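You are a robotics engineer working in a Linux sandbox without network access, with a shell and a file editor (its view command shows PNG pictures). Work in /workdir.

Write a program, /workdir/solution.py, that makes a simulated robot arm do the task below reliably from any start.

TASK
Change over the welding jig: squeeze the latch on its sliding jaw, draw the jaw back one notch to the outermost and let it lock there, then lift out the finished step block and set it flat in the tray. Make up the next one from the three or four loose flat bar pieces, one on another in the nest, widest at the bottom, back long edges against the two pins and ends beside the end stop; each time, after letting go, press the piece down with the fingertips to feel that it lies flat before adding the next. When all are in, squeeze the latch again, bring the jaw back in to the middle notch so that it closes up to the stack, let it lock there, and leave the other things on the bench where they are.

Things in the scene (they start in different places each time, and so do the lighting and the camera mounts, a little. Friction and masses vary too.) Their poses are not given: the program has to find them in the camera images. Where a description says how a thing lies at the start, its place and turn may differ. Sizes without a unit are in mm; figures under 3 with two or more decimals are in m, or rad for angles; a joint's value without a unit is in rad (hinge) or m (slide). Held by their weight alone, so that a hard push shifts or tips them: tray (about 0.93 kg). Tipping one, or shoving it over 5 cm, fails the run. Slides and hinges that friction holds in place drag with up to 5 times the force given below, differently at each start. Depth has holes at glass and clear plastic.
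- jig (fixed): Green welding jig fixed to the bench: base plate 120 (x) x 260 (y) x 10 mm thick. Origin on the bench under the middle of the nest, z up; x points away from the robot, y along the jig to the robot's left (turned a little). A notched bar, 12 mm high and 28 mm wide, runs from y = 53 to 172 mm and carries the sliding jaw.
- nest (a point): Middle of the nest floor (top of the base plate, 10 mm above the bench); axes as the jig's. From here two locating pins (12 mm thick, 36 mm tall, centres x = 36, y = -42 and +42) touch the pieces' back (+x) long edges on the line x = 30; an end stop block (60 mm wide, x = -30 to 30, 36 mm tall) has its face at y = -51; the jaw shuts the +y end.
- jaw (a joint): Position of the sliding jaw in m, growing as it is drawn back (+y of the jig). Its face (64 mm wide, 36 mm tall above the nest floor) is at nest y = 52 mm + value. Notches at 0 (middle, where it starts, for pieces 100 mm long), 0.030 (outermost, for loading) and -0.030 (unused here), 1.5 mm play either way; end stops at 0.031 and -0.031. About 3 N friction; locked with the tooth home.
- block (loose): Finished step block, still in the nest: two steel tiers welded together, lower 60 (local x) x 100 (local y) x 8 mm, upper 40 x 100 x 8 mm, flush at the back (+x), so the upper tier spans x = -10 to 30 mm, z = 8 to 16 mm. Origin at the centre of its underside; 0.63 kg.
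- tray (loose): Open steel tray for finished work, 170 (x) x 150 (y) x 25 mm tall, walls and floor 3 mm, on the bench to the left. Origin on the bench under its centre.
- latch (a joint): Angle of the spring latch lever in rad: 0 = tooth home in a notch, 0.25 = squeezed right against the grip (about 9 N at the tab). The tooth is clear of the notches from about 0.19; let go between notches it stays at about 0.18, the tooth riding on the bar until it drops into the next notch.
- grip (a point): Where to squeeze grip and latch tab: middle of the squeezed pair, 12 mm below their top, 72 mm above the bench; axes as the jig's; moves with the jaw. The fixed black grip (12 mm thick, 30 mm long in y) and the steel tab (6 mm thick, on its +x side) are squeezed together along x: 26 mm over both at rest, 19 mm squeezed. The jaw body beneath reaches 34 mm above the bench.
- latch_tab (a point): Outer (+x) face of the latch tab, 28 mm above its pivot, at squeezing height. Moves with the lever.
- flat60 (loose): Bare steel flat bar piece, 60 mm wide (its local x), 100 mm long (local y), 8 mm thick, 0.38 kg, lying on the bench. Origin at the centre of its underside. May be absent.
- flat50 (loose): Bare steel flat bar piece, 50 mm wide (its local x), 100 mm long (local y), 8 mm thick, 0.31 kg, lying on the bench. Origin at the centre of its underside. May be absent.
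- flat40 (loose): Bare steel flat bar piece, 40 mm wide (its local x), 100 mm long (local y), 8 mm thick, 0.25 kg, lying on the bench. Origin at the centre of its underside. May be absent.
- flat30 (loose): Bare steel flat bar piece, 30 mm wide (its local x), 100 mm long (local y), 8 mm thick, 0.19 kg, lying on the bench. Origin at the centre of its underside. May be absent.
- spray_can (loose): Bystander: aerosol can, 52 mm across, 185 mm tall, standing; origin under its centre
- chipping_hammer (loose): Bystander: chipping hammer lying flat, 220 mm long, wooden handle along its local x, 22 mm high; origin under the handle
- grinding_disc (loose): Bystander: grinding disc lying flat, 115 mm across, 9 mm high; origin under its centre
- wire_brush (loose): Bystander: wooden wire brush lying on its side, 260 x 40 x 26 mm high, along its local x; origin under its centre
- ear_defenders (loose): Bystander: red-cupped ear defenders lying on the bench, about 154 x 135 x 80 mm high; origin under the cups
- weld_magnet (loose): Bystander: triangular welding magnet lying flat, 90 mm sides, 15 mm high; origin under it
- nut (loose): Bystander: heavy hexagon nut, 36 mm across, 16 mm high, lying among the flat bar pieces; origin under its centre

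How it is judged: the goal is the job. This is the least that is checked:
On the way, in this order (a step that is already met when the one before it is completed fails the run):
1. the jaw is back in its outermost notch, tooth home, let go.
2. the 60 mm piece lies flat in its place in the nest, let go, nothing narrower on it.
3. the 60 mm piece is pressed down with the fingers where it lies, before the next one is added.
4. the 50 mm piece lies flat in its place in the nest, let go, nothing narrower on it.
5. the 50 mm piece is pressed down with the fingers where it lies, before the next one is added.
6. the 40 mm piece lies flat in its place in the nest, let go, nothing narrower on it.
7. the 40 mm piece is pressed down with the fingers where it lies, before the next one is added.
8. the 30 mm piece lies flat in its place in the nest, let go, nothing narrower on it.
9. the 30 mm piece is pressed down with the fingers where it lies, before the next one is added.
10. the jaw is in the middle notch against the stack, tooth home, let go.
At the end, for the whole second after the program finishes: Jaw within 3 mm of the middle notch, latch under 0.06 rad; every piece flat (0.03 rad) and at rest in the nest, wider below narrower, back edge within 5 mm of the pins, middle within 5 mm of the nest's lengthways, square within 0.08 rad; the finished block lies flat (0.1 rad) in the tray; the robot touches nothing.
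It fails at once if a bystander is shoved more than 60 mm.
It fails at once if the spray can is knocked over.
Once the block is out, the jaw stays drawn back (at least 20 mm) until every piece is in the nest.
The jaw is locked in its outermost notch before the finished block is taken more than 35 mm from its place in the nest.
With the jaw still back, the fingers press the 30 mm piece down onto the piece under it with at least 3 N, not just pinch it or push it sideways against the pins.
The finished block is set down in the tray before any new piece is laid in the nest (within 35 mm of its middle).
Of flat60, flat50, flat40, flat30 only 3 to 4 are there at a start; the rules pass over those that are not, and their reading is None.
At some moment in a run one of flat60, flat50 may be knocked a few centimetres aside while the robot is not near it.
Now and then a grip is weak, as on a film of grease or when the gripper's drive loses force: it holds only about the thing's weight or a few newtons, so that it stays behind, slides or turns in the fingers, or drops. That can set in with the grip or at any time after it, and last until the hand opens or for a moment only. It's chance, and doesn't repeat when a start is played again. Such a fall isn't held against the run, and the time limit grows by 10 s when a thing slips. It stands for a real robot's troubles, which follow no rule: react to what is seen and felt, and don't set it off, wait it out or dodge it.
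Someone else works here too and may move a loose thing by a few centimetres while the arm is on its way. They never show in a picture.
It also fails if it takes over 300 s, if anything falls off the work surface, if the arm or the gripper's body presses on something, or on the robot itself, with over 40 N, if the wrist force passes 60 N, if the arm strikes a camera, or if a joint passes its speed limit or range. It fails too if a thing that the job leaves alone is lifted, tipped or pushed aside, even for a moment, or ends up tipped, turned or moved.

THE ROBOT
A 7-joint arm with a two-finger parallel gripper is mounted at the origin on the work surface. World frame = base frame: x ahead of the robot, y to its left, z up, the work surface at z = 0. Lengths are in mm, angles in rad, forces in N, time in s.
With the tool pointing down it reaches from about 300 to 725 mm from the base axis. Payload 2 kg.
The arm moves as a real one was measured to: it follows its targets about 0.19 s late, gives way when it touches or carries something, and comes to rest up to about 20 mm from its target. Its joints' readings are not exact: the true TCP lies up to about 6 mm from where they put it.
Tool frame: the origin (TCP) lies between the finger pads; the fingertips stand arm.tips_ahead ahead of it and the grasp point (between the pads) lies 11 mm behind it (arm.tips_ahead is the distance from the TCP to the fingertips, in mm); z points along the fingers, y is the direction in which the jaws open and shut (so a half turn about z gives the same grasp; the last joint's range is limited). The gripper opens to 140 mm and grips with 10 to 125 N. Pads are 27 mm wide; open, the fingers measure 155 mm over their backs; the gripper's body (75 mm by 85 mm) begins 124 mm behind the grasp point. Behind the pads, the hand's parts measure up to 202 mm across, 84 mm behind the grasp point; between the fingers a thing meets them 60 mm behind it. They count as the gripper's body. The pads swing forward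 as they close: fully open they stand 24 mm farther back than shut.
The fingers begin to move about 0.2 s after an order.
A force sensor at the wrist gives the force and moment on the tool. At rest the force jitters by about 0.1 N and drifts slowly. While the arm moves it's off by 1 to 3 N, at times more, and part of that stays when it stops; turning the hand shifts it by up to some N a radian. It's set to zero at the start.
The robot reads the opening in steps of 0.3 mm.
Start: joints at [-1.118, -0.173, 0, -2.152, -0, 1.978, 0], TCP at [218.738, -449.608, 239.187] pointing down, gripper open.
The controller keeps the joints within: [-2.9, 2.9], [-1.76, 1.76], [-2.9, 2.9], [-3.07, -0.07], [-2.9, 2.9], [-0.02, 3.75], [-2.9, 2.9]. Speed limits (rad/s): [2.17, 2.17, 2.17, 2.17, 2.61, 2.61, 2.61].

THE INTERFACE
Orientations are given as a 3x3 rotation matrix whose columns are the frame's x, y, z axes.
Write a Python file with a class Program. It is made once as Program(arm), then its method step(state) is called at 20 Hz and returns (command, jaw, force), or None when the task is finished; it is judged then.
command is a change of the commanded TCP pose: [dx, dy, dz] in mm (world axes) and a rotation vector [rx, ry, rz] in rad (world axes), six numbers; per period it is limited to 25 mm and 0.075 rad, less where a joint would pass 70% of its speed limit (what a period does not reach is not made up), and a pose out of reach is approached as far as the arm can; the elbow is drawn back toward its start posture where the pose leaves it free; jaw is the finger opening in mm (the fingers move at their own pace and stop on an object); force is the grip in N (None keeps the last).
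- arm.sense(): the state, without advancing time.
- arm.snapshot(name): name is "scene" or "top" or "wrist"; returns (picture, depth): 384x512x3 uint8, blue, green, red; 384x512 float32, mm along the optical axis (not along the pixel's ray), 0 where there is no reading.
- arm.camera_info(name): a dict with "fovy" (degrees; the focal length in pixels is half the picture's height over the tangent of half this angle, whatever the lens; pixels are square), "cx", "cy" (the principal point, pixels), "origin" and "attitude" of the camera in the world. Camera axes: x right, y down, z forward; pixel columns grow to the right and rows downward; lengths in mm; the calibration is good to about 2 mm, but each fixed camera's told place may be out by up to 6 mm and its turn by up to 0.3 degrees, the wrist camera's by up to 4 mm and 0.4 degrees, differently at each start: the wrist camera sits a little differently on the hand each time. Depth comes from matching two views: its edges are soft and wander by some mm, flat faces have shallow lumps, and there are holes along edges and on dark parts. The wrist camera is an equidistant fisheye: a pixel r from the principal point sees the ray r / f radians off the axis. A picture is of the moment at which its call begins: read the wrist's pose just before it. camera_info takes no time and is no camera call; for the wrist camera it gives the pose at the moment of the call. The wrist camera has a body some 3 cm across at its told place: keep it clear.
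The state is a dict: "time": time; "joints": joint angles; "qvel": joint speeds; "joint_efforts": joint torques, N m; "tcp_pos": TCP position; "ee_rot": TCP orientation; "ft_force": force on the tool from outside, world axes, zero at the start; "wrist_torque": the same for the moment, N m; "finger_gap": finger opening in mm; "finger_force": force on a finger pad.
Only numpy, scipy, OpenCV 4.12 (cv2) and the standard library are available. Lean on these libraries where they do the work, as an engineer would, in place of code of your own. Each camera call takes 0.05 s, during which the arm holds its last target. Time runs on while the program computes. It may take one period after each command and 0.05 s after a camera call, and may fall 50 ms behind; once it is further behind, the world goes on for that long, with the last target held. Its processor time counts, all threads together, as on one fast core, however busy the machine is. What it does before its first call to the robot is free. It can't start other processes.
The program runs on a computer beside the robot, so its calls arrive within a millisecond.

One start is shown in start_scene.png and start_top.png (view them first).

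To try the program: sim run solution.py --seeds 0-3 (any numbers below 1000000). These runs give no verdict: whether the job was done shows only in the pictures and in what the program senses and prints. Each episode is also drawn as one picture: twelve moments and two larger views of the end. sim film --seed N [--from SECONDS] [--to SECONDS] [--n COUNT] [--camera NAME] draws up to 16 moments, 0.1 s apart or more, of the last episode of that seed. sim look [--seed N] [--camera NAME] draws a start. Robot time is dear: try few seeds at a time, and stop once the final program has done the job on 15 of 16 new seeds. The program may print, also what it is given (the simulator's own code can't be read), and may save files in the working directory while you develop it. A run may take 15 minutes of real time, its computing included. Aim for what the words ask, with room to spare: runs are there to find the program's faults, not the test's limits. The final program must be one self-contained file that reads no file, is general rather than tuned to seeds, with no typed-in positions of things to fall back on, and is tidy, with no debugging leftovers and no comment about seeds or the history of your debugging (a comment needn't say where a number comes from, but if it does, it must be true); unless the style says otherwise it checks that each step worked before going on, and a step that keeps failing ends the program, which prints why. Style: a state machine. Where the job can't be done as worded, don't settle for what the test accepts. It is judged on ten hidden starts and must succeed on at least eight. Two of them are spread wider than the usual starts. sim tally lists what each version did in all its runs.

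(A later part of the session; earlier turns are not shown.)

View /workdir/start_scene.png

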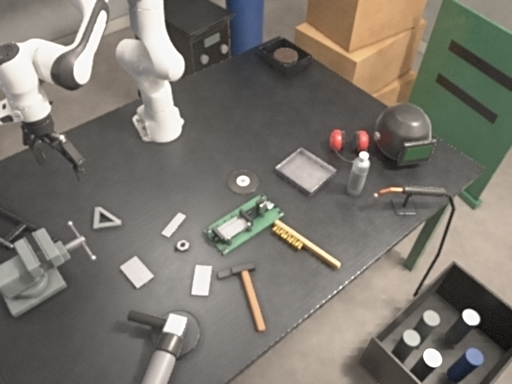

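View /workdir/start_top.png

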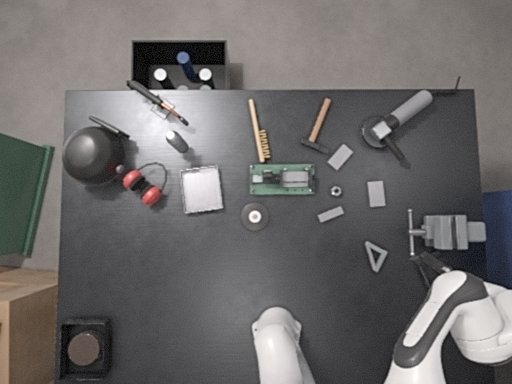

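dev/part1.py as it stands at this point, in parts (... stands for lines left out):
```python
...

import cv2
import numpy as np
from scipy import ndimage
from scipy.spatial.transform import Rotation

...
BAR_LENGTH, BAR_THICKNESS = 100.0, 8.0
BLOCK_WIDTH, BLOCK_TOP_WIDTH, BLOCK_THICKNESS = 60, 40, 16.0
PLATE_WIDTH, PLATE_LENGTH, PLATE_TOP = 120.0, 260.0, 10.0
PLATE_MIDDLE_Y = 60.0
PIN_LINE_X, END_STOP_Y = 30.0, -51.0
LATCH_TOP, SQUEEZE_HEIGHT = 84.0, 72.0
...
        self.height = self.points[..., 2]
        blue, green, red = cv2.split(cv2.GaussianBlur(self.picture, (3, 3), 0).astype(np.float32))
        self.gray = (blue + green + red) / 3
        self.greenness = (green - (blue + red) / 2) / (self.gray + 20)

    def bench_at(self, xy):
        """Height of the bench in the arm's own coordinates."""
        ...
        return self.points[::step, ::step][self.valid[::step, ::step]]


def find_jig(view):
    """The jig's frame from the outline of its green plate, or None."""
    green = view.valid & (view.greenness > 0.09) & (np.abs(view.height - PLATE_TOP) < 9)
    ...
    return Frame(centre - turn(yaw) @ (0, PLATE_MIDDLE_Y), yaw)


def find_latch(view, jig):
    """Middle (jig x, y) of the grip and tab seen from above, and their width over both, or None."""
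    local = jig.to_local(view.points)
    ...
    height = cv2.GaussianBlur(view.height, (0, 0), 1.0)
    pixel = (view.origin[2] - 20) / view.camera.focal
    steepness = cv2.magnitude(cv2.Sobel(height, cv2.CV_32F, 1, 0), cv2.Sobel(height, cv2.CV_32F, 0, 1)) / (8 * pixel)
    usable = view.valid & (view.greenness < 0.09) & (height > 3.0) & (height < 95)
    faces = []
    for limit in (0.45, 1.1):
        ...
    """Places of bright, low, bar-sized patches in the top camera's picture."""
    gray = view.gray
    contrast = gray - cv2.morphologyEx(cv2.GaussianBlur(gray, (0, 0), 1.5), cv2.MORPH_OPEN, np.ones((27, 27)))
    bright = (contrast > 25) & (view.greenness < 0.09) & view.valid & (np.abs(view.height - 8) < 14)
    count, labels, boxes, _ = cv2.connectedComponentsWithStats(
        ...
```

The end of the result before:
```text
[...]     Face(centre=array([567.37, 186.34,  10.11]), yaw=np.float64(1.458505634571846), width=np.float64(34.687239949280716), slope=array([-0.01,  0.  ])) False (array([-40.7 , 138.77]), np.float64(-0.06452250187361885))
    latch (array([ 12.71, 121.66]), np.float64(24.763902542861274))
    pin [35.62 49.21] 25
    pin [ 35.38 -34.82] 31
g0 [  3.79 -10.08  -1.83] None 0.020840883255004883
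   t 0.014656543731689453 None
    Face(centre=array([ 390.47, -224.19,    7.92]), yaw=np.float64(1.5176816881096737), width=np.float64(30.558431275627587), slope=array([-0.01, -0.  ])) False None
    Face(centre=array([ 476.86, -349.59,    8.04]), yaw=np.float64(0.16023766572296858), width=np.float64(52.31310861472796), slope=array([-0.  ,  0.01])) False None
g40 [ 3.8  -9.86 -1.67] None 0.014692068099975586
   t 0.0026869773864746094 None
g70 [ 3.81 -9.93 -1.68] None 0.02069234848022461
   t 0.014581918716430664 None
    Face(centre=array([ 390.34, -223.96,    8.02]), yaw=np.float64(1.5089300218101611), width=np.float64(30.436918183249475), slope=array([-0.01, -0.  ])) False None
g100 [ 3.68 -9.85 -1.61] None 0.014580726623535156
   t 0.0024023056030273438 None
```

```bash
cd /workdir; cat > dev/t2.py <<'E'
import sys,pickle,glob,time;sys.path.insert(0,'dev')
from part1 import *
class A:
    def __init__(s,i):s.i=i
    def camera_info(s,n):return s.i
log,shots=pickle.load(open('data/p1.pkl','rb'))
o=[]
for n,*s in shots[1:]:
    if n in 'a b e f'.split():
        v=View(Camera(A(s[1]),'wrist'),s)
        g=cv2.applyColorMap(np.clip(v.greenness*800+60,0,255).astype('u1'),cv2.COLORMAP_TURBO);g[~v.valid]=0
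        o.append(cv2.resize(g[:330,160:380],None,fx=2.2,fy=2.2,interpolation=0))
cv2.imwrite('pics/a.png',np.hstack(o))
for f in sorted(glob.glob('data/s0_*')):
    d=pickle.load(open(f,'rb'));v=View(Camera(A(d['top'][0]),'top'),(d['st'],*d['top']))
    print(np.percentile(v.greenness[(v.greenness>.07)&(abs(v.height-10)<9)],[10,50,90]),np.percentile(v.greenness[abs(v.height)<3],[1,50,99]))
E
python3 dev/t2.py
```

View /workdir/pics/a.png

```text
[0.08076596 0.10927153 0.13548388] [-0.04658385 -0.01315789  0.        ]
[0.07975406 0.11283185 0.14379836] [-0.04347826 -0.012       0.        ]
[0.08053691 0.11320754 0.13903431] [-0.03488372 -0.00503356  0.00428499]
[0.0806962  0.11097853 0.13432837] [-0.0519802  -0.0234375  -0.00909022]
[0.08163265 0.1138992  0.14353055] [-0.04285714 -0.01612903 -0.00461538]
[0.07731958 0.10227273 0.12413793] [-0.02821997  0.00374065  0.01119403]
```

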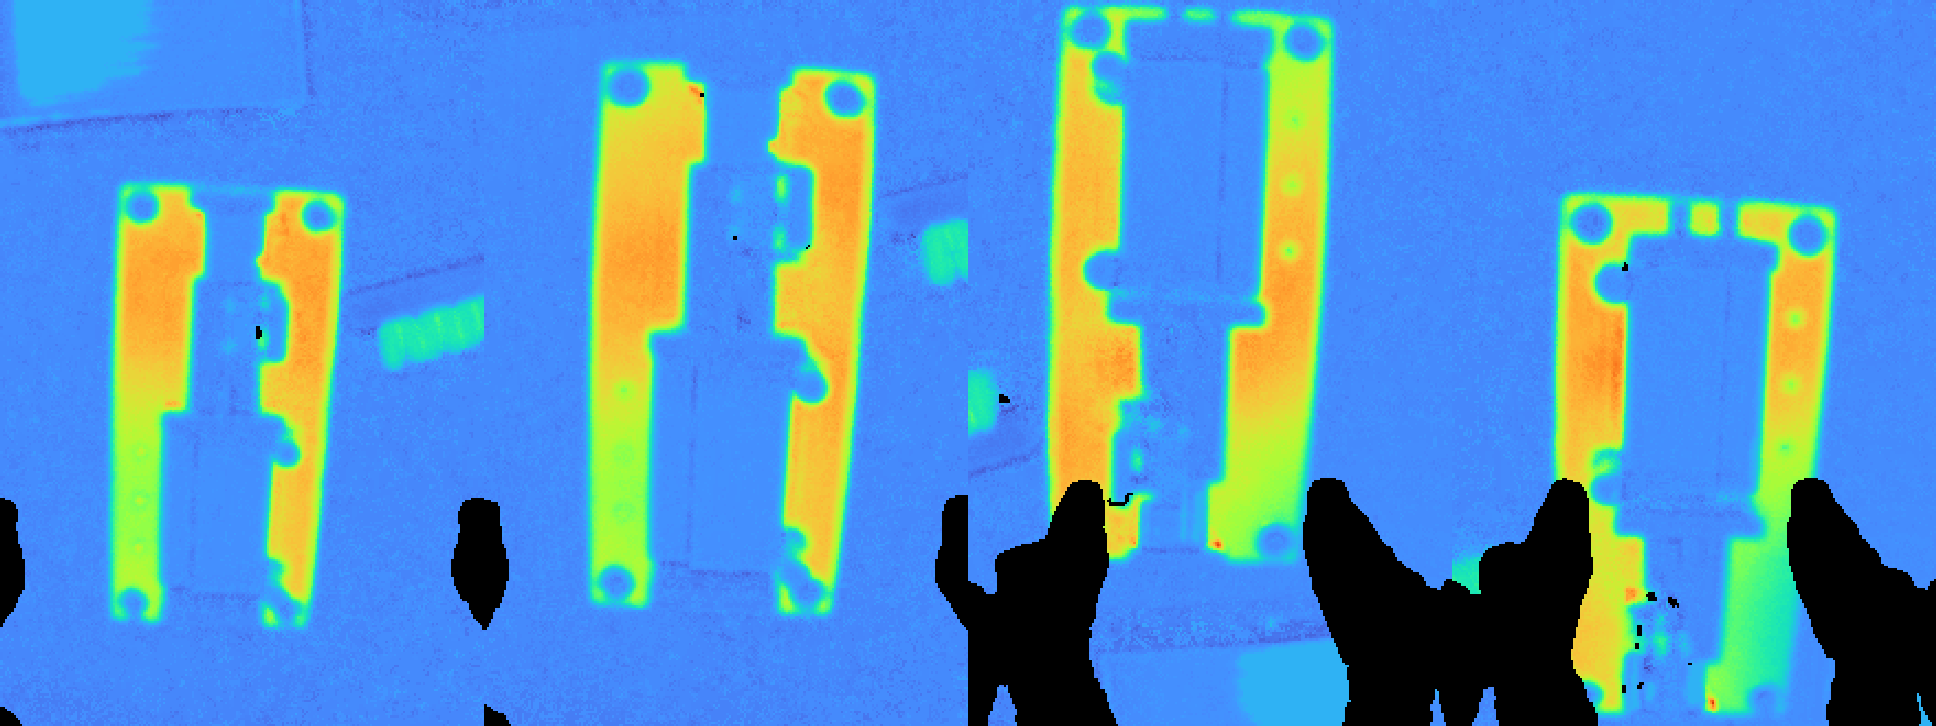

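```bash
cd /workdir; python3 - <<'E'
s=open('dev/part1.py').read()
a=s.index('def find_jig(view):');b=s.index('def find_latch')
s=s[:a]+'''def spot_jig(view):
    """The jig's rough frame from its green plate in the top camera's picture, or None."""
    green = view.valid & view.green & (np.abs(view.height - PLATE_TOP) < 14)
    green = cv2.morphologyEx(green.astype(np.uint8), cv2.MORPH_OPEN, disc(3)) > 0
    if green.sum() < 200:
        return None
    points = view.on_plane(green, (0, 0, PLATE_TOP))
    points = points[np.linalg.norm(points - np.median(points, axis=0), axis=1) < 0.75 * PLATE_LENGTH]
    centre, size, angle = cv2.minAreaRect(points.astype(np.float32))
    if abs(min(size) - PLATE_WIDTH) > 30 or abs(max(size) - PLATE_LENGTH) > 60:
        return None
    yaw = wrap(np.radians(angle) + (np.pi / 2 if size[0] > size[1] else 0.0))
    return Frame(centre - turn(yaw) @ (0, PLATE_MIDDLE_Y), yaw)


def measure_jig(view, jig):
    """Refine the jig's frame: its turn from the plate's long edges, its place from the pins."""
    plate = view.valid & view.green & (np.abs(view.height - PLATE_TOP) < 7)
    x, y = jig.to_local(view.on_plane(plate, (0, 0, PLATE_TOP))).T
    middles = []
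    for station in np.arange(-70.0, 180.0, 4.0):
        strip = x[(np.abs(y - station) < 1.5) & (np.abs(x) < PLATE_WIDTH)]
        if len(strip) > 20 and abs(np.ptp(strip) - PLATE_WIDTH) < 4:
            middles.append((station, (strip.min() + strip.max()) / 2))
    if len(middles) < 15:
        return None
    stations, middles = np.array(middles).T
    slope, offset = stats.theilslopes(middles, stations, method="joint")[:2]
    jig = Frame(jig.to_world(offset, 0), jig.yaw - np.arctan(slope))

    tops = jig.to_local(view.on_plane(view.valid & (np.abs(view.height - PIN_TOP) < 3.5), (0, 0, PIN_TOP)))
    row = tops[np.abs(tops[:, 0] - PINS[0, 0] - 2) < 4, 1]
    shift = max(np.arange(-35, 35), key=lambda s: min(np.sum(np.abs(row - y - s) < 5) for y in PINS[:, 1]))
    misses = []
    for pin in PINS:
        centre = pin + (0, shift)
        for _ in range(4):
            on_pin = tops[np.linalg.norm(tops - centre, axis=1) < 8]
            if len(on_pin) < 25:
                return None
            centre = on_pin.mean(axis=0)
        misses.append(centre - pin)
    if np.linalg.norm(misses[0] - misses[1]) > 4:
        return None
    return Frame(jig.to_world(*np.mean(misses, axis=0)), jig.yaw)


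'''+s[b:]
s=s.replace("from scipy import ndimage","from scipy import ndimage, stats").replace("PLATE_MIDDLE_Y = 60.0","PLATE_MIDDLE_Y = 53.0\nPINS, PIN_TOP = np.array([[36.0, -42.0], [36.0, 42.0]]), 46.0")
s=s.replace("        self.greenness = (green - (blue + red) / 2) / (self.gray + 20)\n","""        tint = (green - np.maximum(blue, red)) / (self.gray + 20)
        self.green = tint > np.median(tint[::4, ::4]) + 0.055
""").replace("(view.greenness < 0.09)","~view.green")
open('dev/part1.py','w').write(s)
E
cat > dev/t3.py <<'E'
import sys,pickle,glob,time;sys.path.insert(0,'dev')
from part1 import *
np.set_printoptions(precision=2,suppress=True,linewidth=200)
class A:
    def __init__(s,i):s.i=i
    def camera_info(s,n):return s.i
for f in sorted(glob.glob('data/s0_*')):
    d=pickle.load(open(f,'rb'));v=View(Camera(A(d['top'][0]),'top'),(d['st'],*d['top']));print(spot_jig(v))
log,shots=pickle.load(open('data/p1.pkl','rb'));S={n:s for n,*s in shots}
g=spot_jig(View(Camera(A(S['top'][1]),'top'),S['top']));cam=Camera(A(S['b'][1]),'wrist')
a,b=View(cam,S['e']),View(cam,S['b']);m=(b.bench-a.bench)[:2]/2;cam.mount_turn=b.tool.T@(-m[1],m[0],0)
a,b=View(cam,S['e']),View(cam,S['b']);cam.mount_shift=b.tool.T@np.r_[(measure_jig(a,g).origin-measure_jig(b,g).origin)/2,0];print(cam.mount_shift,cam.mount_turn*1e3)
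for n in 'a b b0 b70 c d e f'.split():
    v=View(cam,S[n]);t=time.time();j=measure_jig(v,g);print(n,v.bench[:2]*1e3,v.bench_at(g.origin),j,time.time()-t)
    if j: print('    ',find_latch(v,j),[(j.to_local(f.centre),f.width) for f in find_faces(v,j.origin,200)])
E
python3 dev/t3.py
cat > dev/part2.py <<'E'


# ----------------------------------------------------------------- arm servo

class Servo:
    """Turns a reference pose into commands that make up for the arm's joint friction and give.

    The arm is modelled as joint springs plus a Cartesian spring at the wrist, with dry friction
    in every joint.  The command is the reference, plus the deflection needed to overcome most of
    that friction and to exert `load` at the TCP, plus a PI term on the remaining error.
    """
    LINKS = ((0, 0.333, 0), (0, 0, -1), (0, 0.316, 1), (0.0825, 0, 1), (-0.0825, 0.384, -1), (0, 0, 1), (0.088, 0, 1))
    JOINT_STIFFNESS = np.diag([40.0, 30.0, 50.0, 25.0, 35.0, 25.0, 10.0])
    WRIST_STIFFNESS = np.diag([480.0] * 3 + [15.5] * 3)
    FRICTION = 0.72 * np.array([0.75, 1.05, 0.65, 0.8, 0.77, 0.85, 0.32])
    TO_SI = np.array([1e-3] * 3 + [1.0] * 3)
    LAG_PERIODS = 4

    def __init__(self, state):
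        self.sent = state["tcp_pos"].copy(), state["ee_rot"].copy()
        self.position = state["tcp_pos"].copy()
        self.yaw = np.arctan2(state["ee_rot"][1, 0], state["ee_rot"][0, 0])
        self.friction_share, self.integral, self.trim = np.zeros(7), np.zeros(6), np.zeros(6)
        self.load, self.error = np.zeros(3), np.zeros(6)
        self.trail = deque(maxlen=self.LAG_PERIODS + 1)
        self.tracking = True
        self.anchor(self.position)

    def anchor(self, position):
        """Put the reference here at once."""
        self.position = np.array(position, float)
        self.trail.extend([(self.position.copy(), self.yaw)] * self.trail.maxlen)

    def jacobians(self, state):
        """Jacobians (SI units) of the TCP and of the wrist."""
        frame, axes, origins = np.eye(4), [], []
        for (a, d, quarter), angle in zip(self.LINKS, state["joints"]):
            ca, sa, c, s = 1 - abs(quarter), quarter, np.cos(angle), np.sin(angle)
            frame = frame @ [[c, -s, 0, a], [s * ca, c * ca, -sa, -d * sa], [s * sa, c * sa, ca, d * ca], [0, 0, 0, 1]]
            axes.append(frame[:3, 2])
            origins.append(frame[:3, 3])
        axes, origins = np.array(axes), np.array(origins)
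        return [np.vstack([np.cross(axes, point - origins).T, axes.T])
                for point in (state["tcp_pos"] / 1000, origins[-1] + 0.04 * axes[-1])]

    def command(self, state):
        last_position, last_yaw = self.trail[-1]
        self.trail.append((self.position.copy(), self.yaw))
        due_position, due_yaw = self.trail[0]
        self.error = np.r_[due_position - state["tcp_pos"],
                           Rotation.from_matrix(tool_down(due_yaw) @ state["ee_rot"].T).as_rotvec()]
        tcp, wrist = self.jacobians(state)
        if self.tracking:
            motion = np.r_[self.position - last_position, 0, 0, self.yaw - last_yaw]
            wanted = np.linalg.pinv(tcp) @ ((800 * motion + 45 * self.error) * self.TO_SI)
            self.friction_share = np.clip(self.friction_share + wanted, -1, 1)
            speed = np.linalg.norm(self.position - due_position) / (self.LAG_PERIODS * PERIOD)
            slow = 1 / (1 + (speed / 12) ** 2)
            error = self.error * min(1.0, 7 / (np.linalg.norm(self.error[:3]) + 1e-9))
            self.integral = self.integral * (0.8 + 0.2 * slow) + 2.3 * PERIOD * slow * error
            self.integral = np.clip(self.integral, -0.02 / self.TO_SI * (1, 1, 1, 4, 4, 4), 0.02 / self.TO_SI * (1, 1, 1, 4, 4, 4))
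            self.trim = self.integral + 0.6 * error
        stiffness = self.JOINT_STIFFNESS + wrist.T @ self.WRIST_STIFFNESS @ wrist
        torque = self.FRICTION * self.friction_share + tcp[:3].T @ self.load
        offset = tcp @ np.linalg.solve(stiffness, torque) / self.TO_SI + self.trim

        position, attitude = self.sent
        target = Rotation.from_rotvec(offset[3:]).as_matrix() @ tool_down(self.yaw)
        move, spin = self.position + offset[:3] - position, Rotation.from_matrix(target @ attitude.T).as_rotvec()
        move *= min(1.0, 24.0 / (np.linalg.norm(move) + 1e-9))
        spin *= min(1.0, 0.072 / (np.linalg.norm(spin) + 1e-9))
        self.sent = position + move, Rotation.from_rotvec(spin).as_matrix() @ attitude
        return np.r_[move, spin]


# ------------------------------------------------------------- state machine

class Fault(Exception):
    """A step did not work; the state machine recovers and tries again."""


@dataclass
class Part:
    """A loose part that has to be moved, and what is known about it."""
    name: str
    width: float
    thickness: float
    place: np.ndarray
    yaw: float
    face: Face = None
    pressed: bool = False


class Program:
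    """Each state is a generator method: it yields once per period and returns the next state."""

    MAX_FAULTS = 6              # per part or jig step
    LOOK_HEIGHT = 125.0         # TCP above the bench for looking and for moving empty-handed
    GATE_X = -115.0             # parts go in and out through the open front of the nest
    GRIP_FORCE = 70.0
    PRESS_FORCE = 9.0
    BUMP_FORCE = 22.0

    def __init__(self, arm):
        self.arm = arm
        self.top, self.wrist = Camera(arm, "top"), Camera(arm, "wrist")
        self.state = arm.sense()
        self.servo = Servo(self.state)
        self.opening = 140.0
        self.map = HeightMap()
        self.bench_z = 0.0          # bench under the last wrist picture, in the arm's coordinates
        self.touch_offset = None    # where the fingertips feel the bench, less where it is seen
        self.jig = self.tray = self.jig_bench_z = None
        self.latch_start = self.latch_rest_width = None
        self.jaw_value, self.jaw_goal = MIDDLE_NOTCH, OUTER_NOTCH
        self.block = self.part = None
        self.loose, self.stack = {}, []
        self.held = None            # the Grasp, while a part is in the fingers
        self.held_depth = 0.0       # underside of the held part below the TCP
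        self.resume = None          # the state to go on with after a fault
        self.faults = Counter()
        self.machine = self.run()

    def step(self, state):
        self.state = state
        if next(self.machine, "finished") == "finished":
            return None
        return self.servo.command(self.state), self.opening, self.GRIP_FORCE

    def run(self):
        state = self.survey
        while state is not None:
            try:
                state = yield from state()
            except Fault as fault:
                job = self.part.name if self.part else self.resume.__name__
                self.faults[job] += 1
                self.report(f"{state.__name__} ({job}): {fault}")
                if self.faults[job] > self.MAX_FAULTS:
                    self.report(f"giving up: {job} keeps failing")
                    return
                state = self.recover

    def report(self, text):
        print(f"[{self.state['time']:5.1f} s] {text}")

    # ---- states

    def survey(self):
        """Find the jig, the tray and the bars, and map what stands on the bench."""
        self.resume = self.survey
        view = self.top.look()
        self.map.update(view.cloud(1))
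        self.jig = spot_jig(view)
        if self.jig is None:
            raise Fault("the jig is not in the top picture")
        self.tray = find_tray(view.cloud(1), self.jig.to_world(0, 300), 330, 5.0)
        if self.tray is None:
            raise Fault("the tray is not in the top picture")
        spots = [p for p in spot_bars(view) if np.linalg.norm(p - self.tray.origin) > TRAY_SIZE[0]
                 and REACH[0] - 60 < np.linalg.norm(p) and p[0] > 0]
        middle = np.mean(spots, axis=0) if spots else self.jig.to_world(0, -300)
        yield from self.list_bars(middle, 250.0)
        for spot in spots:
            if len(self.loose) < 4 and all(np.linalg.norm(spot - bar.place) > 40 for bar in self.loose.values()):
                yield from self.list_bars(spot, 170.0)
        for shift in ((130, 0), (-130, 0), (0, -150), (0, 150)):
            if len(self.loose) < 3:
                yield from self.list_bars(middle + shift, 200.0)
        if len(self.loose) < 3:
            raise Fault(f"only {len(self.loose)} bars found")
        self.report(f"bars found: {sorted(self.loose, reverse=True)}")
        return self.calibrate

    def calibrate(self):
        """Look at the jig twice, half a turn apart: the difference is the camera's mounting error."""
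        self.resume = self.calibrate
        self.opening = 140.0
        self.wrist.mount_shift, self.wrist.mount_turn = np.zeros(3), np.zeros(3)
        shots = []
        for yaw in (self.jig.yaw + np.pi / 2, self.jig_yaw):
            yield from self.travel(self.jig.to_world(0, 15), yaw, self.LOOK_HEIGHT + 10)
            shots.append(self.wrist.shoot())
        first, second = (View(self.wrist, shot) for shot in shots)
        slope = (second.bench - first.bench) / 2
        self.wrist.mount_turn = second.tool.T @ (-slope[1], slope[0], 0.0)
        frames = [measure_jig(View(self.wrist, shot), self.jig) for shot in shots]
        if None in frames:
            raise Fault("the jig's plate and pins cannot be made out")
        shift = (frames[0].origin - frames[1].origin) / 2
        self.wrist.mount_shift = second.tool.T @ np.r_[shift, 0.0]
        self.jig = Frame(frames[1].origin + shift, frames[1].yaw)

        view = View(self.wrist, shots[1])
        self.map.update(view.cloud())
        self.bench_z = self.jig_bench_z = view.bench_at(self.jig.origin)
        latch = find_latch(view, self.jig)
        if latch is None:
            raise Fault("the latch cannot be made out")
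        self.latch_start, self.latch_rest_width = latch
        self.block = Part("block", BLOCK_WIDTH, BLOCK_THICKNESS, self.jig.origin, self.jig.yaw + np.pi / 2)
        return self.move_jaw

    def move_jaw(self):
        """Squeeze the latch, slide the jaw to its goal notch and let go."""
        self.resume = self.check_jaw
        place = self.jig.to_world(*self.latch_start + ((LATCH_SQUEEZED - LATCH_AT_REST) / 2, self.jaw_value))
        self.opening = 52.0
        yield from self.travel(place, self.jig_yaw, LATCH_TOP + 28)
        yield from self.glide([np.r_[place, self.tcp_z(SQUEEZE_HEIGHT - 8, LATCH_SQUEEZED, self.jig_bench_z)]],
                              speed=60, limit=10)
        yield from self.settle(1.0)
        yield from self.squeeze(0.0)
        if abs(self.state["finger_gap"] - LATCH_SQUEEZED) > 1.5:
            raise Fault(f"the latch is not squeezed home (gap {self.state['finger_gap']:.1f})")
        yield from self.drag(self.jig_axis(1), self.jaw_goal - self.jaw_value)
        yield from self.release(46.0)
        return self.check_jaw

    def check_jaw(self):
        """See from above that the jaw is at its goal notch and the latch has sprung back."""
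        self.resume = self.check_jaw
        self.opening = 120.0
        yield from self.travel(self.jig.to_world(0, 15 + self.jaw_goal), self.jig_yaw, self.LOOK_HEIGHT + 10)
        latch = find_latch(self.look(), self.jig)
        if latch is None:
            raise Fault("the latch cannot be made out")
        self.jaw_value = latch[0][1] - self.latch_start[1]
        home = latch[1] > self.latch_rest_width - 2.5
        self.report(f"jaw at {self.jaw_value:.1f} mm, latch {'home' if home else 'not home'}")
        if not home or abs(self.jaw_value - self.jaw_goal) > 5:
            self.count_miss("the jaw is not locked in its notch", self.move_jaw)
        self.jaw_value = self.jaw_goal
        if self.jaw_goal == MIDDLE_NOTCH:
            return self.finish
        self.part = self.block
        return self.inspect

    def inspect(self):
        """Look at the current part and decide what it still needs."""
        self.resume = self.inspect
        part = self.part
        view = yield from self.locate(part)
        if part is self.block:
            if not self.in_tray(view, part.face):
                return self.pick
            self.report("the block lies flat in the tray")
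            return self.next_bar
        if not self.seated(part):
            part.pressed = False
            return self.pick
        if not part.pressed:
            return self.press
        gap, lengthways, skew = self.seat_errors(part)
        self.report(f"{part.name} is in: {gap:.1f} mm from the pins, {lengthways:.1f} mm along, {skew:.3f} rad askew")
        self.stack.append(self.loose.pop(part.width))
        return self.next_bar

    def next_bar(self):
        yield
        if self.loose:
            self.part = self.loose[max(self.loose)]
            return self.inspect
        self.part, self.jaw_goal = None, MIDDLE_NOTCH
        return self.move_jaw

    def pick(self):
        """Take the current part across its width and lift it."""
        part, face = self.part, self.part.face
        grasp = plan_grasp(part.surroundings, self.map.tall_points(), face, part.width, part.thickness)
        if grasp is None:
            raise Fault("no room for the fingers")
        grasp.yaw = self.hand_yaw(grasp.yaw, grasp.place)
        self.opening = grasp.opening
        above = self.tcp_z(max(face.centre[2] + 30, grasp.level + 42), grasp.opening)
        yield from self.glide([np.r_[grasp.place, self.servo.position[2] - 15], np.r_[grasp.place, above]], grasp.yaw, 130)
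        yield from self.settle(1.5)
        view = self.wrist.look()
        if not still_there(view, face) or finger_clearance(surroundings(view, face), grasp) < 0.5:
            raise Fault("things have moved since the last look")
        yield from self.reach_down(grasp)
        yield from self.squeeze(grasp.span)
        gap = self.state["finger_gap"]
        if abs(gap - grasp.span) > 3.0:
            raise Fault(f"the fingers closed to {gap:.1f} mm instead of {grasp.span:.0f}")
        self.held = grasp
        self.held_depth = self.servo.position[2] - self.told_z(max(face.height_at(grasp.place) - part.thickness, 0.0))
        if self.in_nest(grasp.place):
            free = -4 * self.jig_axis(0) + 4 * self.jig_axis(1)
            yield from self.glide([self.servo.position + 3 * UP, self.servo.position + 6 * UP + free], speed=25)
            yield from self.carry_to_height(self.stack_top + 14)
            yield from self.glide([np.r_[self.jig.to_world(self.GATE_X, 10), self.servo.position[2]]], speed=130)
        return self.to_tray if part is self.block else self.to_nest

    def to_tray(self):
        """Carry the block to the tray and set it down on the floor."""
        yield from self.carry(self.tray.origin, self.tray_yaw(), TRAY_RIM + 14)
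        view = self.wrist.look()
        offset = self.check_hold(view)
        self.bench_z = view.bench_at(self.tray.origin)
        self.update_tray(view, 80)
        yaw = self.tray_yaw()
        place = self.tray.origin - offset * heading(yaw)
        yield from self.glide([np.r_[place, self.servo.position[2]]], yaw, 100)
        yield from self.set_down(TRAY_FLOOR)
        return self.inspect

    def to_nest(self):
        """Bring the bar in through the front of the nest, feel for the end stop and pins, let go."""
        part, floor = self.part, self.stack_top
        yield from self.carry(self.jig.to_world(self.GATE_X, 12), self.jig_yaw, floor + 12)
        self.bench_z = self.jig_bench_z
        view = self.wrist.look()
        offset = self.check_hold(view)
        if self.stack and not still_there(view, self.stack[-1].face):
            raise Fault("the stack has shifted")

        def pose(gap, lengthways, lift):
            place = self.jig.to_world(PIN_LINE_X - gap - part.width / 2, lengthways + offset)
            return np.r_[place, self.told_z(floor + lift) + self.held_depth]

        yield from self.glide([pose(100, 12, 10), pose(14, 10, 9)], speed=120, limit=12)
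        yield from self.glide([pose(12, 4, 5), pose(4, 3, 3.5)], speed=40, limit=10)
        yield from self.settle(1.5)
        if not (yield from self.feel(-self.jig_axis(1), 10.0)):
            raise Fault("the end stop was not felt")
        yield from self.glide([self.servo.position + 1.0 * self.jig_axis(1)], speed=10)
        if not (yield from self.feel(self.jig_axis(0), 10.0)):
            raise Fault("the pins were not felt")
        self.servo.load = 1.5 * self.jig_axis(0)
        if not (yield from self.feel(-UP, 9.0, force=4.0)):
            raise Fault("the bar did not come down on anything")
        yield from self.let_go()
        return self.press

    def press(self):
        """Press the bar down with the shut fingertips and feel that it is at its flat height."""
        part = self.part
        top = self.stack_top + BAR_THICKNESS
        middle = self.jig.to_world(PIN_LINE_X - part.width / 2, 0)
        self.bench_z = self.jig_bench_z
        above = np.r_[middle, self.tcp_z(top + 7, 0.0)]
        yield from self.glide([np.r_[self.servo.position[:2], max(above[2], self.servo.position[2])], above],
                              self.jig_yaw, 70)
        self.opening = 0.0
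        yield from self.wait(0.55)
        if not (yield from self.feel(-UP, 13.0, speed=12.0)):
            raise Fault("the fingertips found no bar to press")
        force = yield from self.lean(-self.PRESS_FORCE * UP, 1.2)
        proud = self.state["tcp_pos"][2] - self.tcp_z(top, 0.0)
        self.servo.load = np.zeros(3)
        yield from self.glide([self.servo.position + 14 * UP], speed=50)
        self.report(f"{part.name} pressed with {-force[2]:.1f} N, {proud:+.1f} mm from its flat height")
        if abs(proud) > 3.0 or -force[2] < 0.6 * self.PRESS_FORCE:
            raise Fault("the bar does not feel flat")
        part.pressed = True
        return self.inspect

    def recover(self):
        """Stop, put down anything still held, and come up clear."""
        self.stop()
        if self.held is not None and self.holding():
            yield from self.set_aside()
        else:
            self.held = None
            if self.state["finger_force"] > 2:
                yield from self.release(self.state["finger_gap"] + 14)
        height = max(self.told_z(self.LOOK_HEIGHT), self.servo.position[2])
        yield from self.glide([np.r_[self.servo.position[:2], height]], speed=100, limit=35)
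        if self.stack and self.part is not None:
            yield from self.recheck_stack()
        return self.resume

    def finish(self):
        yield from self.wait(0.3)
        self.report("done")

    # ---- looking and judging

    @property
    def jig_yaw(self):
        """Hand yaw for work on the jig: fingers across it, camera on the jaw's side."""
        return self.jig.yaw - np.pi / 2

    @property
    def stack_top(self):
        return PLATE_TOP + BAR_THICKNESS * len(self.stack)

    def jig_axis(self, index):
        return np.r_[turn(self.jig.yaw)[:, index], 0.0]

    def told_z(self, height, bench_z=None):
        """The arm's own z for a height above the bench."""
        return height + (self.bench_z if bench_z is None else bench_z) + (self.touch_offset or 0.0)

    def tcp_z(self, tip_height, gap, bench_z=None):
        return self.told_z(tip_height, bench_z) + self.arm.tips_ahead - pad_retreat(gap)

    def hand_yaw(self, yaw, place):
        """Of the two hand yaws for a grasp, the one nearer the jig's that the last joint allows."""
        yaw = self.jig_yaw + wrap(yaw - self.jig_yaw)
        return yaw + np.pi if np.arctan2(place[1], place[0]) - yaw > 2.55 else yaw

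    def look(self):
        view = self.wrist.look()
        self.map.update(view.cloud())
        return view

    def count_miss(self, reason, resume):
        self.resume = resume
        raise Fault(reason)

    def list_bars(self, place, height):
        """Note the bars lying on the bench around a place."""
        self.opening = 140.0
        yaw = np.arctan2(place[1], place[0])
        yield from self.travel(place + 60 * heading(yaw), yaw, height)
        self.note_bars(self.look(), place)

    def note_bars(self, view, place):
        faces = [face for face in find_faces(view, place, 450)
                 if abs(face.centre[2] - BAR_THICKNESS) < 3 and face.tilt < 0.12
                 and np.linalg.norm(face.centre[:2] - self.jig.to_world(0, 20)) > 90]
        for face in sorted(faces, key=lambda face: -np.linalg.norm(face.centre[:2] - place)):
            self.loose = {width: bar for width, bar in self.loose.items()
                          if np.linalg.norm(bar.place - face.centre[:2]) > 25}
            width = bar_size(face)
            self.loose[width] = Part(f"flat{width}", width, BAR_THICKNESS, face.centre[:2], face.yaw)

    def find_part(self, view, part):
        faces = find_faces(view, part.place, 400)
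        if part is self.block:
            faces = [block_from_face(view, face) for face in faces if face.centre[2] > 12]
        else:
            faces = [face for face in faces if bar_size(face) == part.width
                     and np.linalg.norm(face.centre[:2] - self.block.place) > 25]
        return min(filter(None, faces), key=lambda face: np.linalg.norm(face.centre[:2] - part.place), default=None)

    def locate(self, part):
        """Get a close look at a part from straight above, searching around its last place if need be."""
        self.opening = 120.0
        search = [((0, 0), 100), ((0, 70), 40), ((0, -70), 40), ((-90, 0), 100), ((90, 0), 100)]
        shift, extra = (0, 0), 0
        for _ in range(len(search) + 4):
            yaw = self.hand_yaw(part.yaw, part.place)
            yield from self.travel(part.place + shift, yaw, self.LOOK_HEIGHT + extra)
            view = self.look()
            face = self.find_part(view, part)
            if face is None:
                if not search:
                    break
                shift, extra = search.pop(0)
                continue
            part.place, part.yaw, part.face = face.centre[:2], face.yaw, face
            if not extra and np.linalg.norm(view.tcp[:2] - part.place) < 40 and abs(wrap(face.yaw - yaw)) < 0.6:
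                part.surroundings = surroundings(view, face)
                self.bench_z = view.bench_at(part.place)
                return view
            shift, extra = (0, 0), 0
        raise Fault("the part cannot be found")

    def in_nest(self, place):
        return (np.abs(self.jig.to_local(place) - (0, 15)) < (45, 45)).all()

    def seat_errors(self, part):
        """Gap to the pins, place along the nest and skew of a bar."""
        x, y = self.jig.to_local(part.face.centre)
        return PIN_LINE_X - x - part.width / 2, y, wrap(part.face.yaw - self.jig_yaw)

    def seated(self, part):
        gap, lengthways, skew = self.seat_errors(part)
        return (abs(gap) < 3.0 and abs(lengthways) < 3.5 and abs(skew) < 0.05 and part.face.tilt < 0.06
                and abs(part.face.centre[2] - self.stack_top - BAR_THICKNESS) < 2.5)

    def recheck_stack(self):
        """Go back to the top bar of the stack if it has been disturbed and can be got at."""
        if np.linalg.norm(self.part.place - self.jig.origin) < 90:
            return
        self.opening = 120.0
        yield from self.travel(self.jig.origin, self.jig_yaw, self.LOOK_HEIGHT)
        view, bar = self.look(), self.stack[-1]
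        face = self.find_part(view, bar)
        if face is not None and (np.linalg.norm(face.centre - bar.face.centre) > 2.5 or abs(wrap(face.yaw - bar.yaw)) > 0.04):
            self.part = self.loose[bar.width] = self.stack.pop()

    def update_tray(self, view, radius):
        tray = find_tray(view.cloud(), self.tray.origin, radius, 3.0)
        if tray is None:
            raise Fault("the tray cannot be made out")
        self.tray = tray

    def in_tray(self, view, face):
        if face.tilt > 0.06 or abs(face.centre[2] - TRAY_FLOOR - BLOCK_THICKNESS) > 3:
            return False
        if np.linalg.norm(face.centre[:2] - self.tray.origin) > 130:
            return False
        self.update_tray(view, 80)
        return (np.abs(self.tray.to_local(face.centre)) < np.divide(TRAY_SIZE, 2) - 25).all()

    def tray_yaw(self):
        """Hand yaw square to the tray: the nearer one, unless tall things are close to the hand."""
        def merit(yaw):
            pose = Grasp(self.tray.origin, yaw, TRAY_FLOOR, BLOCK_WIDTH, BLOCK_WIDTH + 14)
            return min(body_clearance(self.map.tall_points(), pose), 25) - 5 * abs(yaw - self.jig_yaw)
        return max((self.hand_yaw(self.tray.yaw + extra, self.tray.origin) for extra in (0, np.pi / 2)), key=merit)

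    def holding(self):
        return self.state["finger_gap"] > self.held.span - 4.0

    def check_hold(self, view):
        """Make sure that the part sits level in the fingers; return its offset along the tool's x."""
        pose = held_pose(view, self.part.width) if self.held.span == self.part.width else None
        if pose is None:
            raise Fault("the part is not held across its width")
        offset, _, tilt = pose
        if tilt > 0.07 or abs(offset) > (30 if self.part is self.block else 19):
            raise Fault(f"the part sits badly in the fingers ({offset:.0f} mm off centre, {tilt:.2f} rad)")
        return offset

    # ---- moving

    def tick(self):
        """Let one period pass; notice at once if the held part is lost."""
        yield
        if self.held is not None:
            self.part.place, self.part.yaw = self.state["tcp_pos"][:2].copy(), self.servo.yaw
            if not self.holding():
                self.held = None
                raise Fault("the part slipped out of the fingers")

    def wait(self, seconds):
        for _ in range(round(seconds / PERIOD)):
            yield from self.tick()

    def stop(self):
        """Stay where the hand is now, pushing on nothing."""
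        servo, attitude = self.servo, self.state["ee_rot"]
        servo.yaw += wrap(np.arctan2(attitude[1, 0], attitude[0, 0]) - servo.yaw, 2 * np.pi)
        servo.anchor(self.state["tcp_pos"])
        servo.load, servo.integral, servo.tracking = np.zeros(3), np.zeros(6), True

    def settle(self, tolerance, longest=1.5):
        yield from self.wait(0.2)
        for _ in range(round(longest / PERIOD)):
            if np.linalg.norm(self.servo.error[:3]) < tolerance and np.linalg.norm(self.servo.error[3:]) < 0.012 * tolerance:
                return
            yield from self.tick()

    def glide(self, waypoints, yaw=None, speed=250.0, limit=BUMP_FORCE):
        """Follow a polyline with rounded corners; a force above `limit` is a fault."""
        servo = self.servo
        corners = np.vstack([servo.position, waypoints])
        distance = np.r_[0, np.cumsum(np.linalg.norm(np.diff(corners, axis=0), axis=1))] + 1e-6 * np.arange(len(corners))
        start_yaw, turning = servo.yaw, 0.0 if yaw is None else yaw - servo.yaw
        count = int(max(distance[-1] / speed, abs(turning) / 1.15) / PERIOD) + 1
        shares = np.linspace(0, 1, count + 1)
        poses = np.c_[np.array([np.interp(shares * distance[-1], distance, axis) for axis in corners.T]).T,
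                      start_yaw + shares * turning]
        ramp = int(np.clip(max(distance[-1] / count / 1.1, 150 * abs(turning) / count), 2, 10))
        poses = ndimage.uniform_filter1d(np.pad(poses, ((ramp, ramp), (0, 0)), "edge"), ramp | 1, axis=0, mode="nearest")
        calm = self.state["ft_force"].copy()
        for pose in poses[ramp - ramp // 2 + 1:len(poses) - ramp + ramp // 2]:
            servo.position, servo.yaw = pose[:3], pose[3]
            yield from self.tick()
            force = np.linalg.norm(self.state["ft_force"] - calm)
            if force > limit:
                raise Fault(f"bumped into something ({force:.0f} N)")

    def travel(self, place, yaw, height):
        """Take the empty hand to a place, over whatever is on the way, and steady it."""
        place = place * np.clip(np.linalg.norm(place), *REACH) / np.linalg.norm(place)
        here, goal = self.servo.position, np.r_[place, self.told_z(height)]
        safe = self.told_z(self.map.highest([here[:2], place], 95) + 28)
        waypoints = [goal]
        if np.linalg.norm(here[:2] - place) > 3 or abs(yaw - self.servo.yaw) > 0.05:
            if goal[2] < safe:
                waypoints.insert(0, np.r_[place, safe])
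            if here[2] < safe - 5:
                yield from self.rise(safe)
        yield from self.glide(waypoints, yaw)
        yield from self.settle(4.0)

    def rise(self, z):
        """Go straight up, keeping the fingers as they are until they are clear."""
        wanted, self.opening = self.opening, max(self.state["finger_gap"], 0.0)
        yield from self.glide([np.r_[self.servo.position[:2], z]], speed=200)
        self.opening = wanted

    def carry_to_height(self, underside):
        z = self.told_z(underside) + self.held_depth
        if z > self.servo.position[2]:
            yield from self.glide([np.r_[self.servo.position[:2], z]], speed=80)

    def carry(self, place, yaw, underside):
        """Carry the held part low, by the way that passes over the least, round the jig if need be."""
        here = self.servo.position[:2]
        routes = [[here, place]] + [[here, self.jig.to_world(self.GATE_X, y), place] for y in (-150, 215)]

        def height(route):
            return max(self.map.highest(route, 68) + 14, underside)

        route = min(routes, key=lambda r: height(r) + 0.1 * np.linalg.norm(np.diff(r, axis=0), axis=1).sum())
        yield from self.carry_to_height(height(route))
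        yield from self.wait(0.15)
        yield from self.glide([np.r_[corner, self.servo.position[2]] for corner in route[1:]], yaw, 200)
        yield from self.settle(3.0)

    # ---- touching

    def feel(self, direction, distance, force=2.5, speed=9.0):
        """Creep along a direction until something pushes back; False if nothing does."""
        servo = self.servo
        start, self.calm = self.state["tcp_pos"].copy(), self.state["ft_force"].copy()
        integral = servo.integral.copy()
        for _ in range(round((distance / speed + 1.5) / PERIOD)):
            servo.position = servo.position + speed * PERIOD * direction
            yield from self.tick()
            touching = (self.calm - self.state["ft_force"]) @ direction > force
            if touching or (self.state["tcp_pos"] - start) @ direction > distance:
                break
        servo.anchor(servo.position + ((self.state["tcp_pos"] - servo.position) @ direction) * direction)
        servo.integral = integral
        return touching

    def lean(self, force, seconds):
        """Push with a steady force on what `feel` has just met; return the force reached."""
        servo = self.servo
        servo.tracking, servo.load = False, 0.7 * force
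        for _ in range(round(seconds / PERIOD)):
            yield from self.tick()
            applied = self.calm - self.state["ft_force"]
            servo.load = servo.load + np.clip(0.15 * (force - applied), -0.6, 0.6)
        servo.tracking = True
        return applied

    def reach_down(self, grasp):
        """Lower the open fingers beside a part so that, once shut, they end just above its underside."""
        touch_z = self.tcp_z(grasp.level, grasp.opening)
        grip_z = self.tcp_z(grasp.level + 1.5, grasp.span)
        on_plate = self.in_nest(grasp.place) and not self.stack and abs(grasp.level - PLATE_TOP) < 1.5
        if grasp.level < 1.5 or on_plate:
            doubt = 8.0 if self.touch_offset is None else 4.0
            yield from self.glide([np.r_[grasp.place, touch_z + doubt + 3]], speed=45, limit=8)
            yield from self.wait(0.2)
            if not (yield from self.feel(-UP, 2 * doubt + 4)):
                raise Fault("the fingertips did not find the surface")
            miss = self.state["tcp_pos"][2] - touch_z
            if abs(miss) > doubt:
                raise Fault(f"the fingertips landed {miss:.1f} mm from the surface")
            self.touch_offset = (self.touch_offset or 0.0) + miss
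            grip_z += miss
            yield from self.glide([np.r_[grasp.place, grip_z]], speed=15)
        else:
            yield from self.glide([np.r_[grasp.place, grip_z]], speed=25, limit=8)
        yield from self.settle(0.8, 0.8)

    def squeeze(self, span):
        """Close the fingers gently, letting the hand give way sideways, then grip hard."""
        self.servo.tracking = False
        while self.opening > max(span - 12, 0.0) and self.state["finger_force"] < 15:
            self.opening = max(self.opening - 3.0, 0.0)
            yield from self.tick()
        yield from self.wait(0.15)
        self.opening = 0.0
        yield from self.wait(0.5)
        self.servo.anchor(self.state["tcp_pos"])
        self.servo.tracking = True

    def release(self, opening):
        self.held = None
        self.servo.tracking = False
        self.opening = opening
        yield from self.wait(0.5)
        self.servo.tracking = True

    def let_go(self):
        """Take the load off, then open just enough to clear the part."""
        self.servo.load = np.zeros(3)
        yield from self.wait(0.15)
        yield from self.release(self.held.span + 14)

    def set_down(self, surface):
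        """Lower the held part until it rests on a surface of this height, and let go."""
        rest_z = self.told_z(surface) + self.held_depth
        yield from self.glide([np.r_[self.servo.position[:2], rest_z + 8]], speed=45, limit=9)
        yield from self.wait(0.2)
        if not (yield from self.feel(-UP, 18.0, force=4.0)):
            raise Fault("the part did not come down on anything")
        yield from self.let_go()

    def set_aside(self):
        """Lay a badly held part on free bench, to be taken again."""
        place = self.map.free_place(self.servo.position[:2])
        if self.in_nest(self.servo.position[:2]):
            out = -10 * self.jig_axis(0) + 8 * self.jig_axis(1) + 6 * UP
            yield from self.glide([self.servo.position + out], speed=30)
        yield from self.carry(place, self.servo.yaw, 45.0)
        yield from self.feel(-UP, self.servo.position[2] - self.told_z(0.0), force=3.0, speed=25.0)
        yield from self.feel(-UP, 25.0, force=5.0, speed=15.0)
        yield from self.let_go()

    def drag(self, axis, distance):
        """Slide the squeezed jaw along its axis against unknown friction, then take the load off."""
        servo = self.servo
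        start, calm = self.state["tcp_pos"].copy(), self.state["ft_force"].copy()
        direction, distance = np.sign(distance) * axis, abs(distance)
        lead = load = 0.0
        for _ in range(round(10 / PERIOD)):
            done = (self.state["tcp_pos"] - start) @ direction
            pull = (calm - self.state["ft_force"]) @ direction
            if done > distance - 0.2 or pull > 30:
                break
            lead = min(lead + np.clip(2.0 * (distance - lead), 4, 18) * PERIOD, done + 6, distance + 0.8)
            servo.position = start + lead * direction
            load = max(load + 1.2 * PERIOD * (servo.error[:3] @ direction), 0.0)
            servo.load = load * direction
            yield from self.tick()
        servo.anchor(self.state["tcp_pos"])
        servo.integral = np.zeros(6)
        for share in (0.5, 0.25, 0.0):
            servo.load = share * load * direction
            yield from self.wait(0.1)
        yield from self.wait(0.2)
E
cat > dev/hook.py <<'E'


# ---- development logging
import pickle as _pk, os as _os, zlib as _z
_P = Program
class Program(_P):
    def __init__(s, arm):
        s._log=[]; s._shots=[]
        o=Camera.shoot
        def shoot(c):
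            r=o(c); s._shots.append((c.name,s._stack(),c.mount_shift.copy(),c.mount_turn.copy(),r)); return r
        Camera.shoot=shoot
        _P.__init__(s,arm)
    def _stack(s):
        import sys
        f=sys._getframe(2); n=[]
        while f and f.f_code.co_name!='run': n.append(f.f_code.co_name); f=f.f_back
        return '/'.join(n[::-1])
    def step(s, st):
        try: r=_P.step(s,st)
        except Exception:
            import traceback; print(traceback.format_exc()); r=None
        g=s.machine; n=[]
        while g is not None and hasattr(g,'gi_code'): n.append(g.gi_code.co_name); g=g.gi_yieldfrom
        s._log.append(dict(st,where='/'.join(x for x in n[1:] if x!='tick'),ref=s.servo.position.copy(),err=s.servo.error.copy(),load=s.servo.load.copy(),I=s.servo.integral.copy(),opening=s.opening,off=s.touch_offset))
        if r is None or (st['time']>295 and not hasattr(s,'_d')):
            s._d=1
            name='/workdir/data/run_%d_%d.pkl'%(round(s.jig.origin[0]),round(s.jig.origin[1]))
            _pk.dump(dict(log=s._log,shots=s._shots,jig=(s.jig.origin,s.jig.yaw)),open(name,'wb')); print(name,s.wrist.mount_shift.round(1),s.wrist.mount_turn.round(4))
        return r
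E
cat dev/part1.py dev/part2.py > solution.py; cat solution.py dev/hook.py > dev/logged.py; time sim run dev/logged.py --seeds 0
```

```text
Frame(origin=array([640.35, -81.34]), yaw=np.float64(-0.046964446349384126))
Frame(origin=array([602.21,  55.59]), yaw=np.float64(-0.05867756145577019))
Frame(origin=array([511.  , 126.81]), yaw=np.float64(0.08615640712310091))
Frame(origin=array([477.19, -88.28]), yaw=np.float64(-0.20755732113890613))
Frame(origin=array([576.47,  99.94]), yaw=np.float64(-0.17600631907251874))
Frame(origin=array([460.44,  50.7 ]), yaw=np.float64(0.06630132612931305))
[-2.7   0.48 -0.04] [ 7.2  -2.68  0.09]
a [ 5.14 -4.72] 0.7199638573497071 Frame(origin=array([600.04,  54.13]), yaw=np.float64(-0.058505214339165314)) 0.004698753356933594
     (array([ 13.02, 110.96]), np.float64(24.715679397723562)) [(array([ 9.37, -4.55]), np.float64(39.01667664605))]
b [ 4.69 -5.11] 0.8287727768730901 Frame(origin=array([599.82,  54.02]), yaw=np.float64(-0.05519912549645276)) 0.0054471492767333984
     (array([ 13.04, 111.46]), np.float64(24.4593171836543)) [(array([ 9.05, -3.2 ]), np.float64(40.20302672320648))]
b0 [ 4.63 -5.1 ] 0.8672390432286572 Frame(origin=array([600.71,  54.62]), yaw=np.float64(-0.05443816536535687)) 0.005970478057861328
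     (array([ 12.52, 110.64]), np.float64(24.55996186284861)) []
b70 [ 4.69 -5.09] 0.8815552479664417 Frame(origin=array([600.07,  53.57]), yaw=np.float64(-0.05584863271412226)) 0.0067596435546875
     (array([ 12.94, 111.61]), np.float64(24.799952815975)) [(array([ 8.74, -2.72]), np.float64(39.87046360446079))]
c [ 5.27 -3.88] 1.2411081964613229 Frame(origin=array([600.19,  54.23]), yaw=np.float64(-0.0538072917250748)) 0.006256818771362305
     (array([ 13.2 , 112.43]), np.float64(25.000068515442923)) [(array([ 8.9 , -4.99]), np.float64(40.02088519754278))]
d [ 4.92 -3.17] 1.416874285614426 Frame(origin=array([599.24,  55.44]), yaw=np.float64(-0.05449416189554769)) 0.005189418792724609
     (array([ 11.56, 106.32]), np.float64(27.01452041339605)) []
e [ 4.68 -5.03] 1.5269670855657618 Frame(origin=array([599.81,  54.01]), yaw=np.float64(-0.05553258683345082)) 0.005776882171630859
     (array([ 13.22, 110.54]), np.float64(25.21275747933508)) [(array([ 8.84, -1.66]), np.float64(39.96076237098189))]
f [ 3.8  -6.53] 1.0494915791981705 Frame(origin=array([599.51,  52.72]), yaw=np.float64(-0.06710542618122428)) 0.004943370819091797
     (array([ 11.61, 111.48]), np.float64(24.91482434137412)) [(array([8.44, 0.81]), np.float64(39.214649524222914))]
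seed 0: ran (64.47 s, 0.07 s of it while the program computed)
  peaks (forces smoothed over 0.04 s; joint_speed as a share of its limit): {'wrist_N': 6.85, 'joint_speed': 0.46}; upsets: ['flat60 knocked at 52.8 s']
  printed:
    [  9.6 s] bars found: [60, 50, 30]
    [ 22.1 s] move_jaw (check_jaw): the latch is not squeezed home (gap 15.8)
    [ 24.3 s] jaw at -0.4 mm, latch home
    [ 24.3 s] check_jaw (move_jaw): the jaw is not locked in its notch
    [ 28.9 s] move_jaw (check_jaw): the latch is not squeezed home (gap 15.8)
    [ 31.2 s] jaw at -0.1 mm, latch home
    [ 31.2 s] check_jaw (move_jaw): the jaw is not locked in its notch
    [ 35.8 s] move_jaw (check_jaw): the latch is not squeezed home (gap 15.8)
    [ 38.0 s] jaw at -0.1 mm, latch home
    [ 38.0 s] check_jaw (move_jaw): the jaw is not locked in its notch
    [ 42.6 s] move_jaw (check_jaw): the latch is not squeezed home (gap 15.8)
    [ 44.9 s] jaw at -0.1 mm, latch home
    [ 44.9 s] check_jaw (move_jaw): the jaw is not locked in its notch
    [ 49.5 s] move_jaw (check_jaw): the latch is not squeezed home (gap 15.8)
    [ 51.7 s] jaw at -0.1 mm, latch home
    [ 51.7 s] check_jaw (move_jaw): the jaw is not locked in its notch
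    [ 56.3 s] move_jaw (check_jaw): the latch is not squeezed home (gap 15.8)
    [ 58.6 s] jaw at -0.1 mm, latch home
    [ 58.6 s] check_jaw (move_jaw): the jaw is not locked in its notch
    [ 63.2 s] move_jaw (check_jaw): the latch is not squeezed home (gap 15.8)
    [ 63.2 s] giving up: check_jaw keeps failing
    /workdir/data/run_600_53.pkl [-2.2  0.8 -0. ] [ 0.0066 -0.002   0.    ]
seed 0 drawn, picture: /workdir/pics/film_9_0.png
1 run

real	0m49.341s
user	0m0.021s
sys	0m0.009s
```

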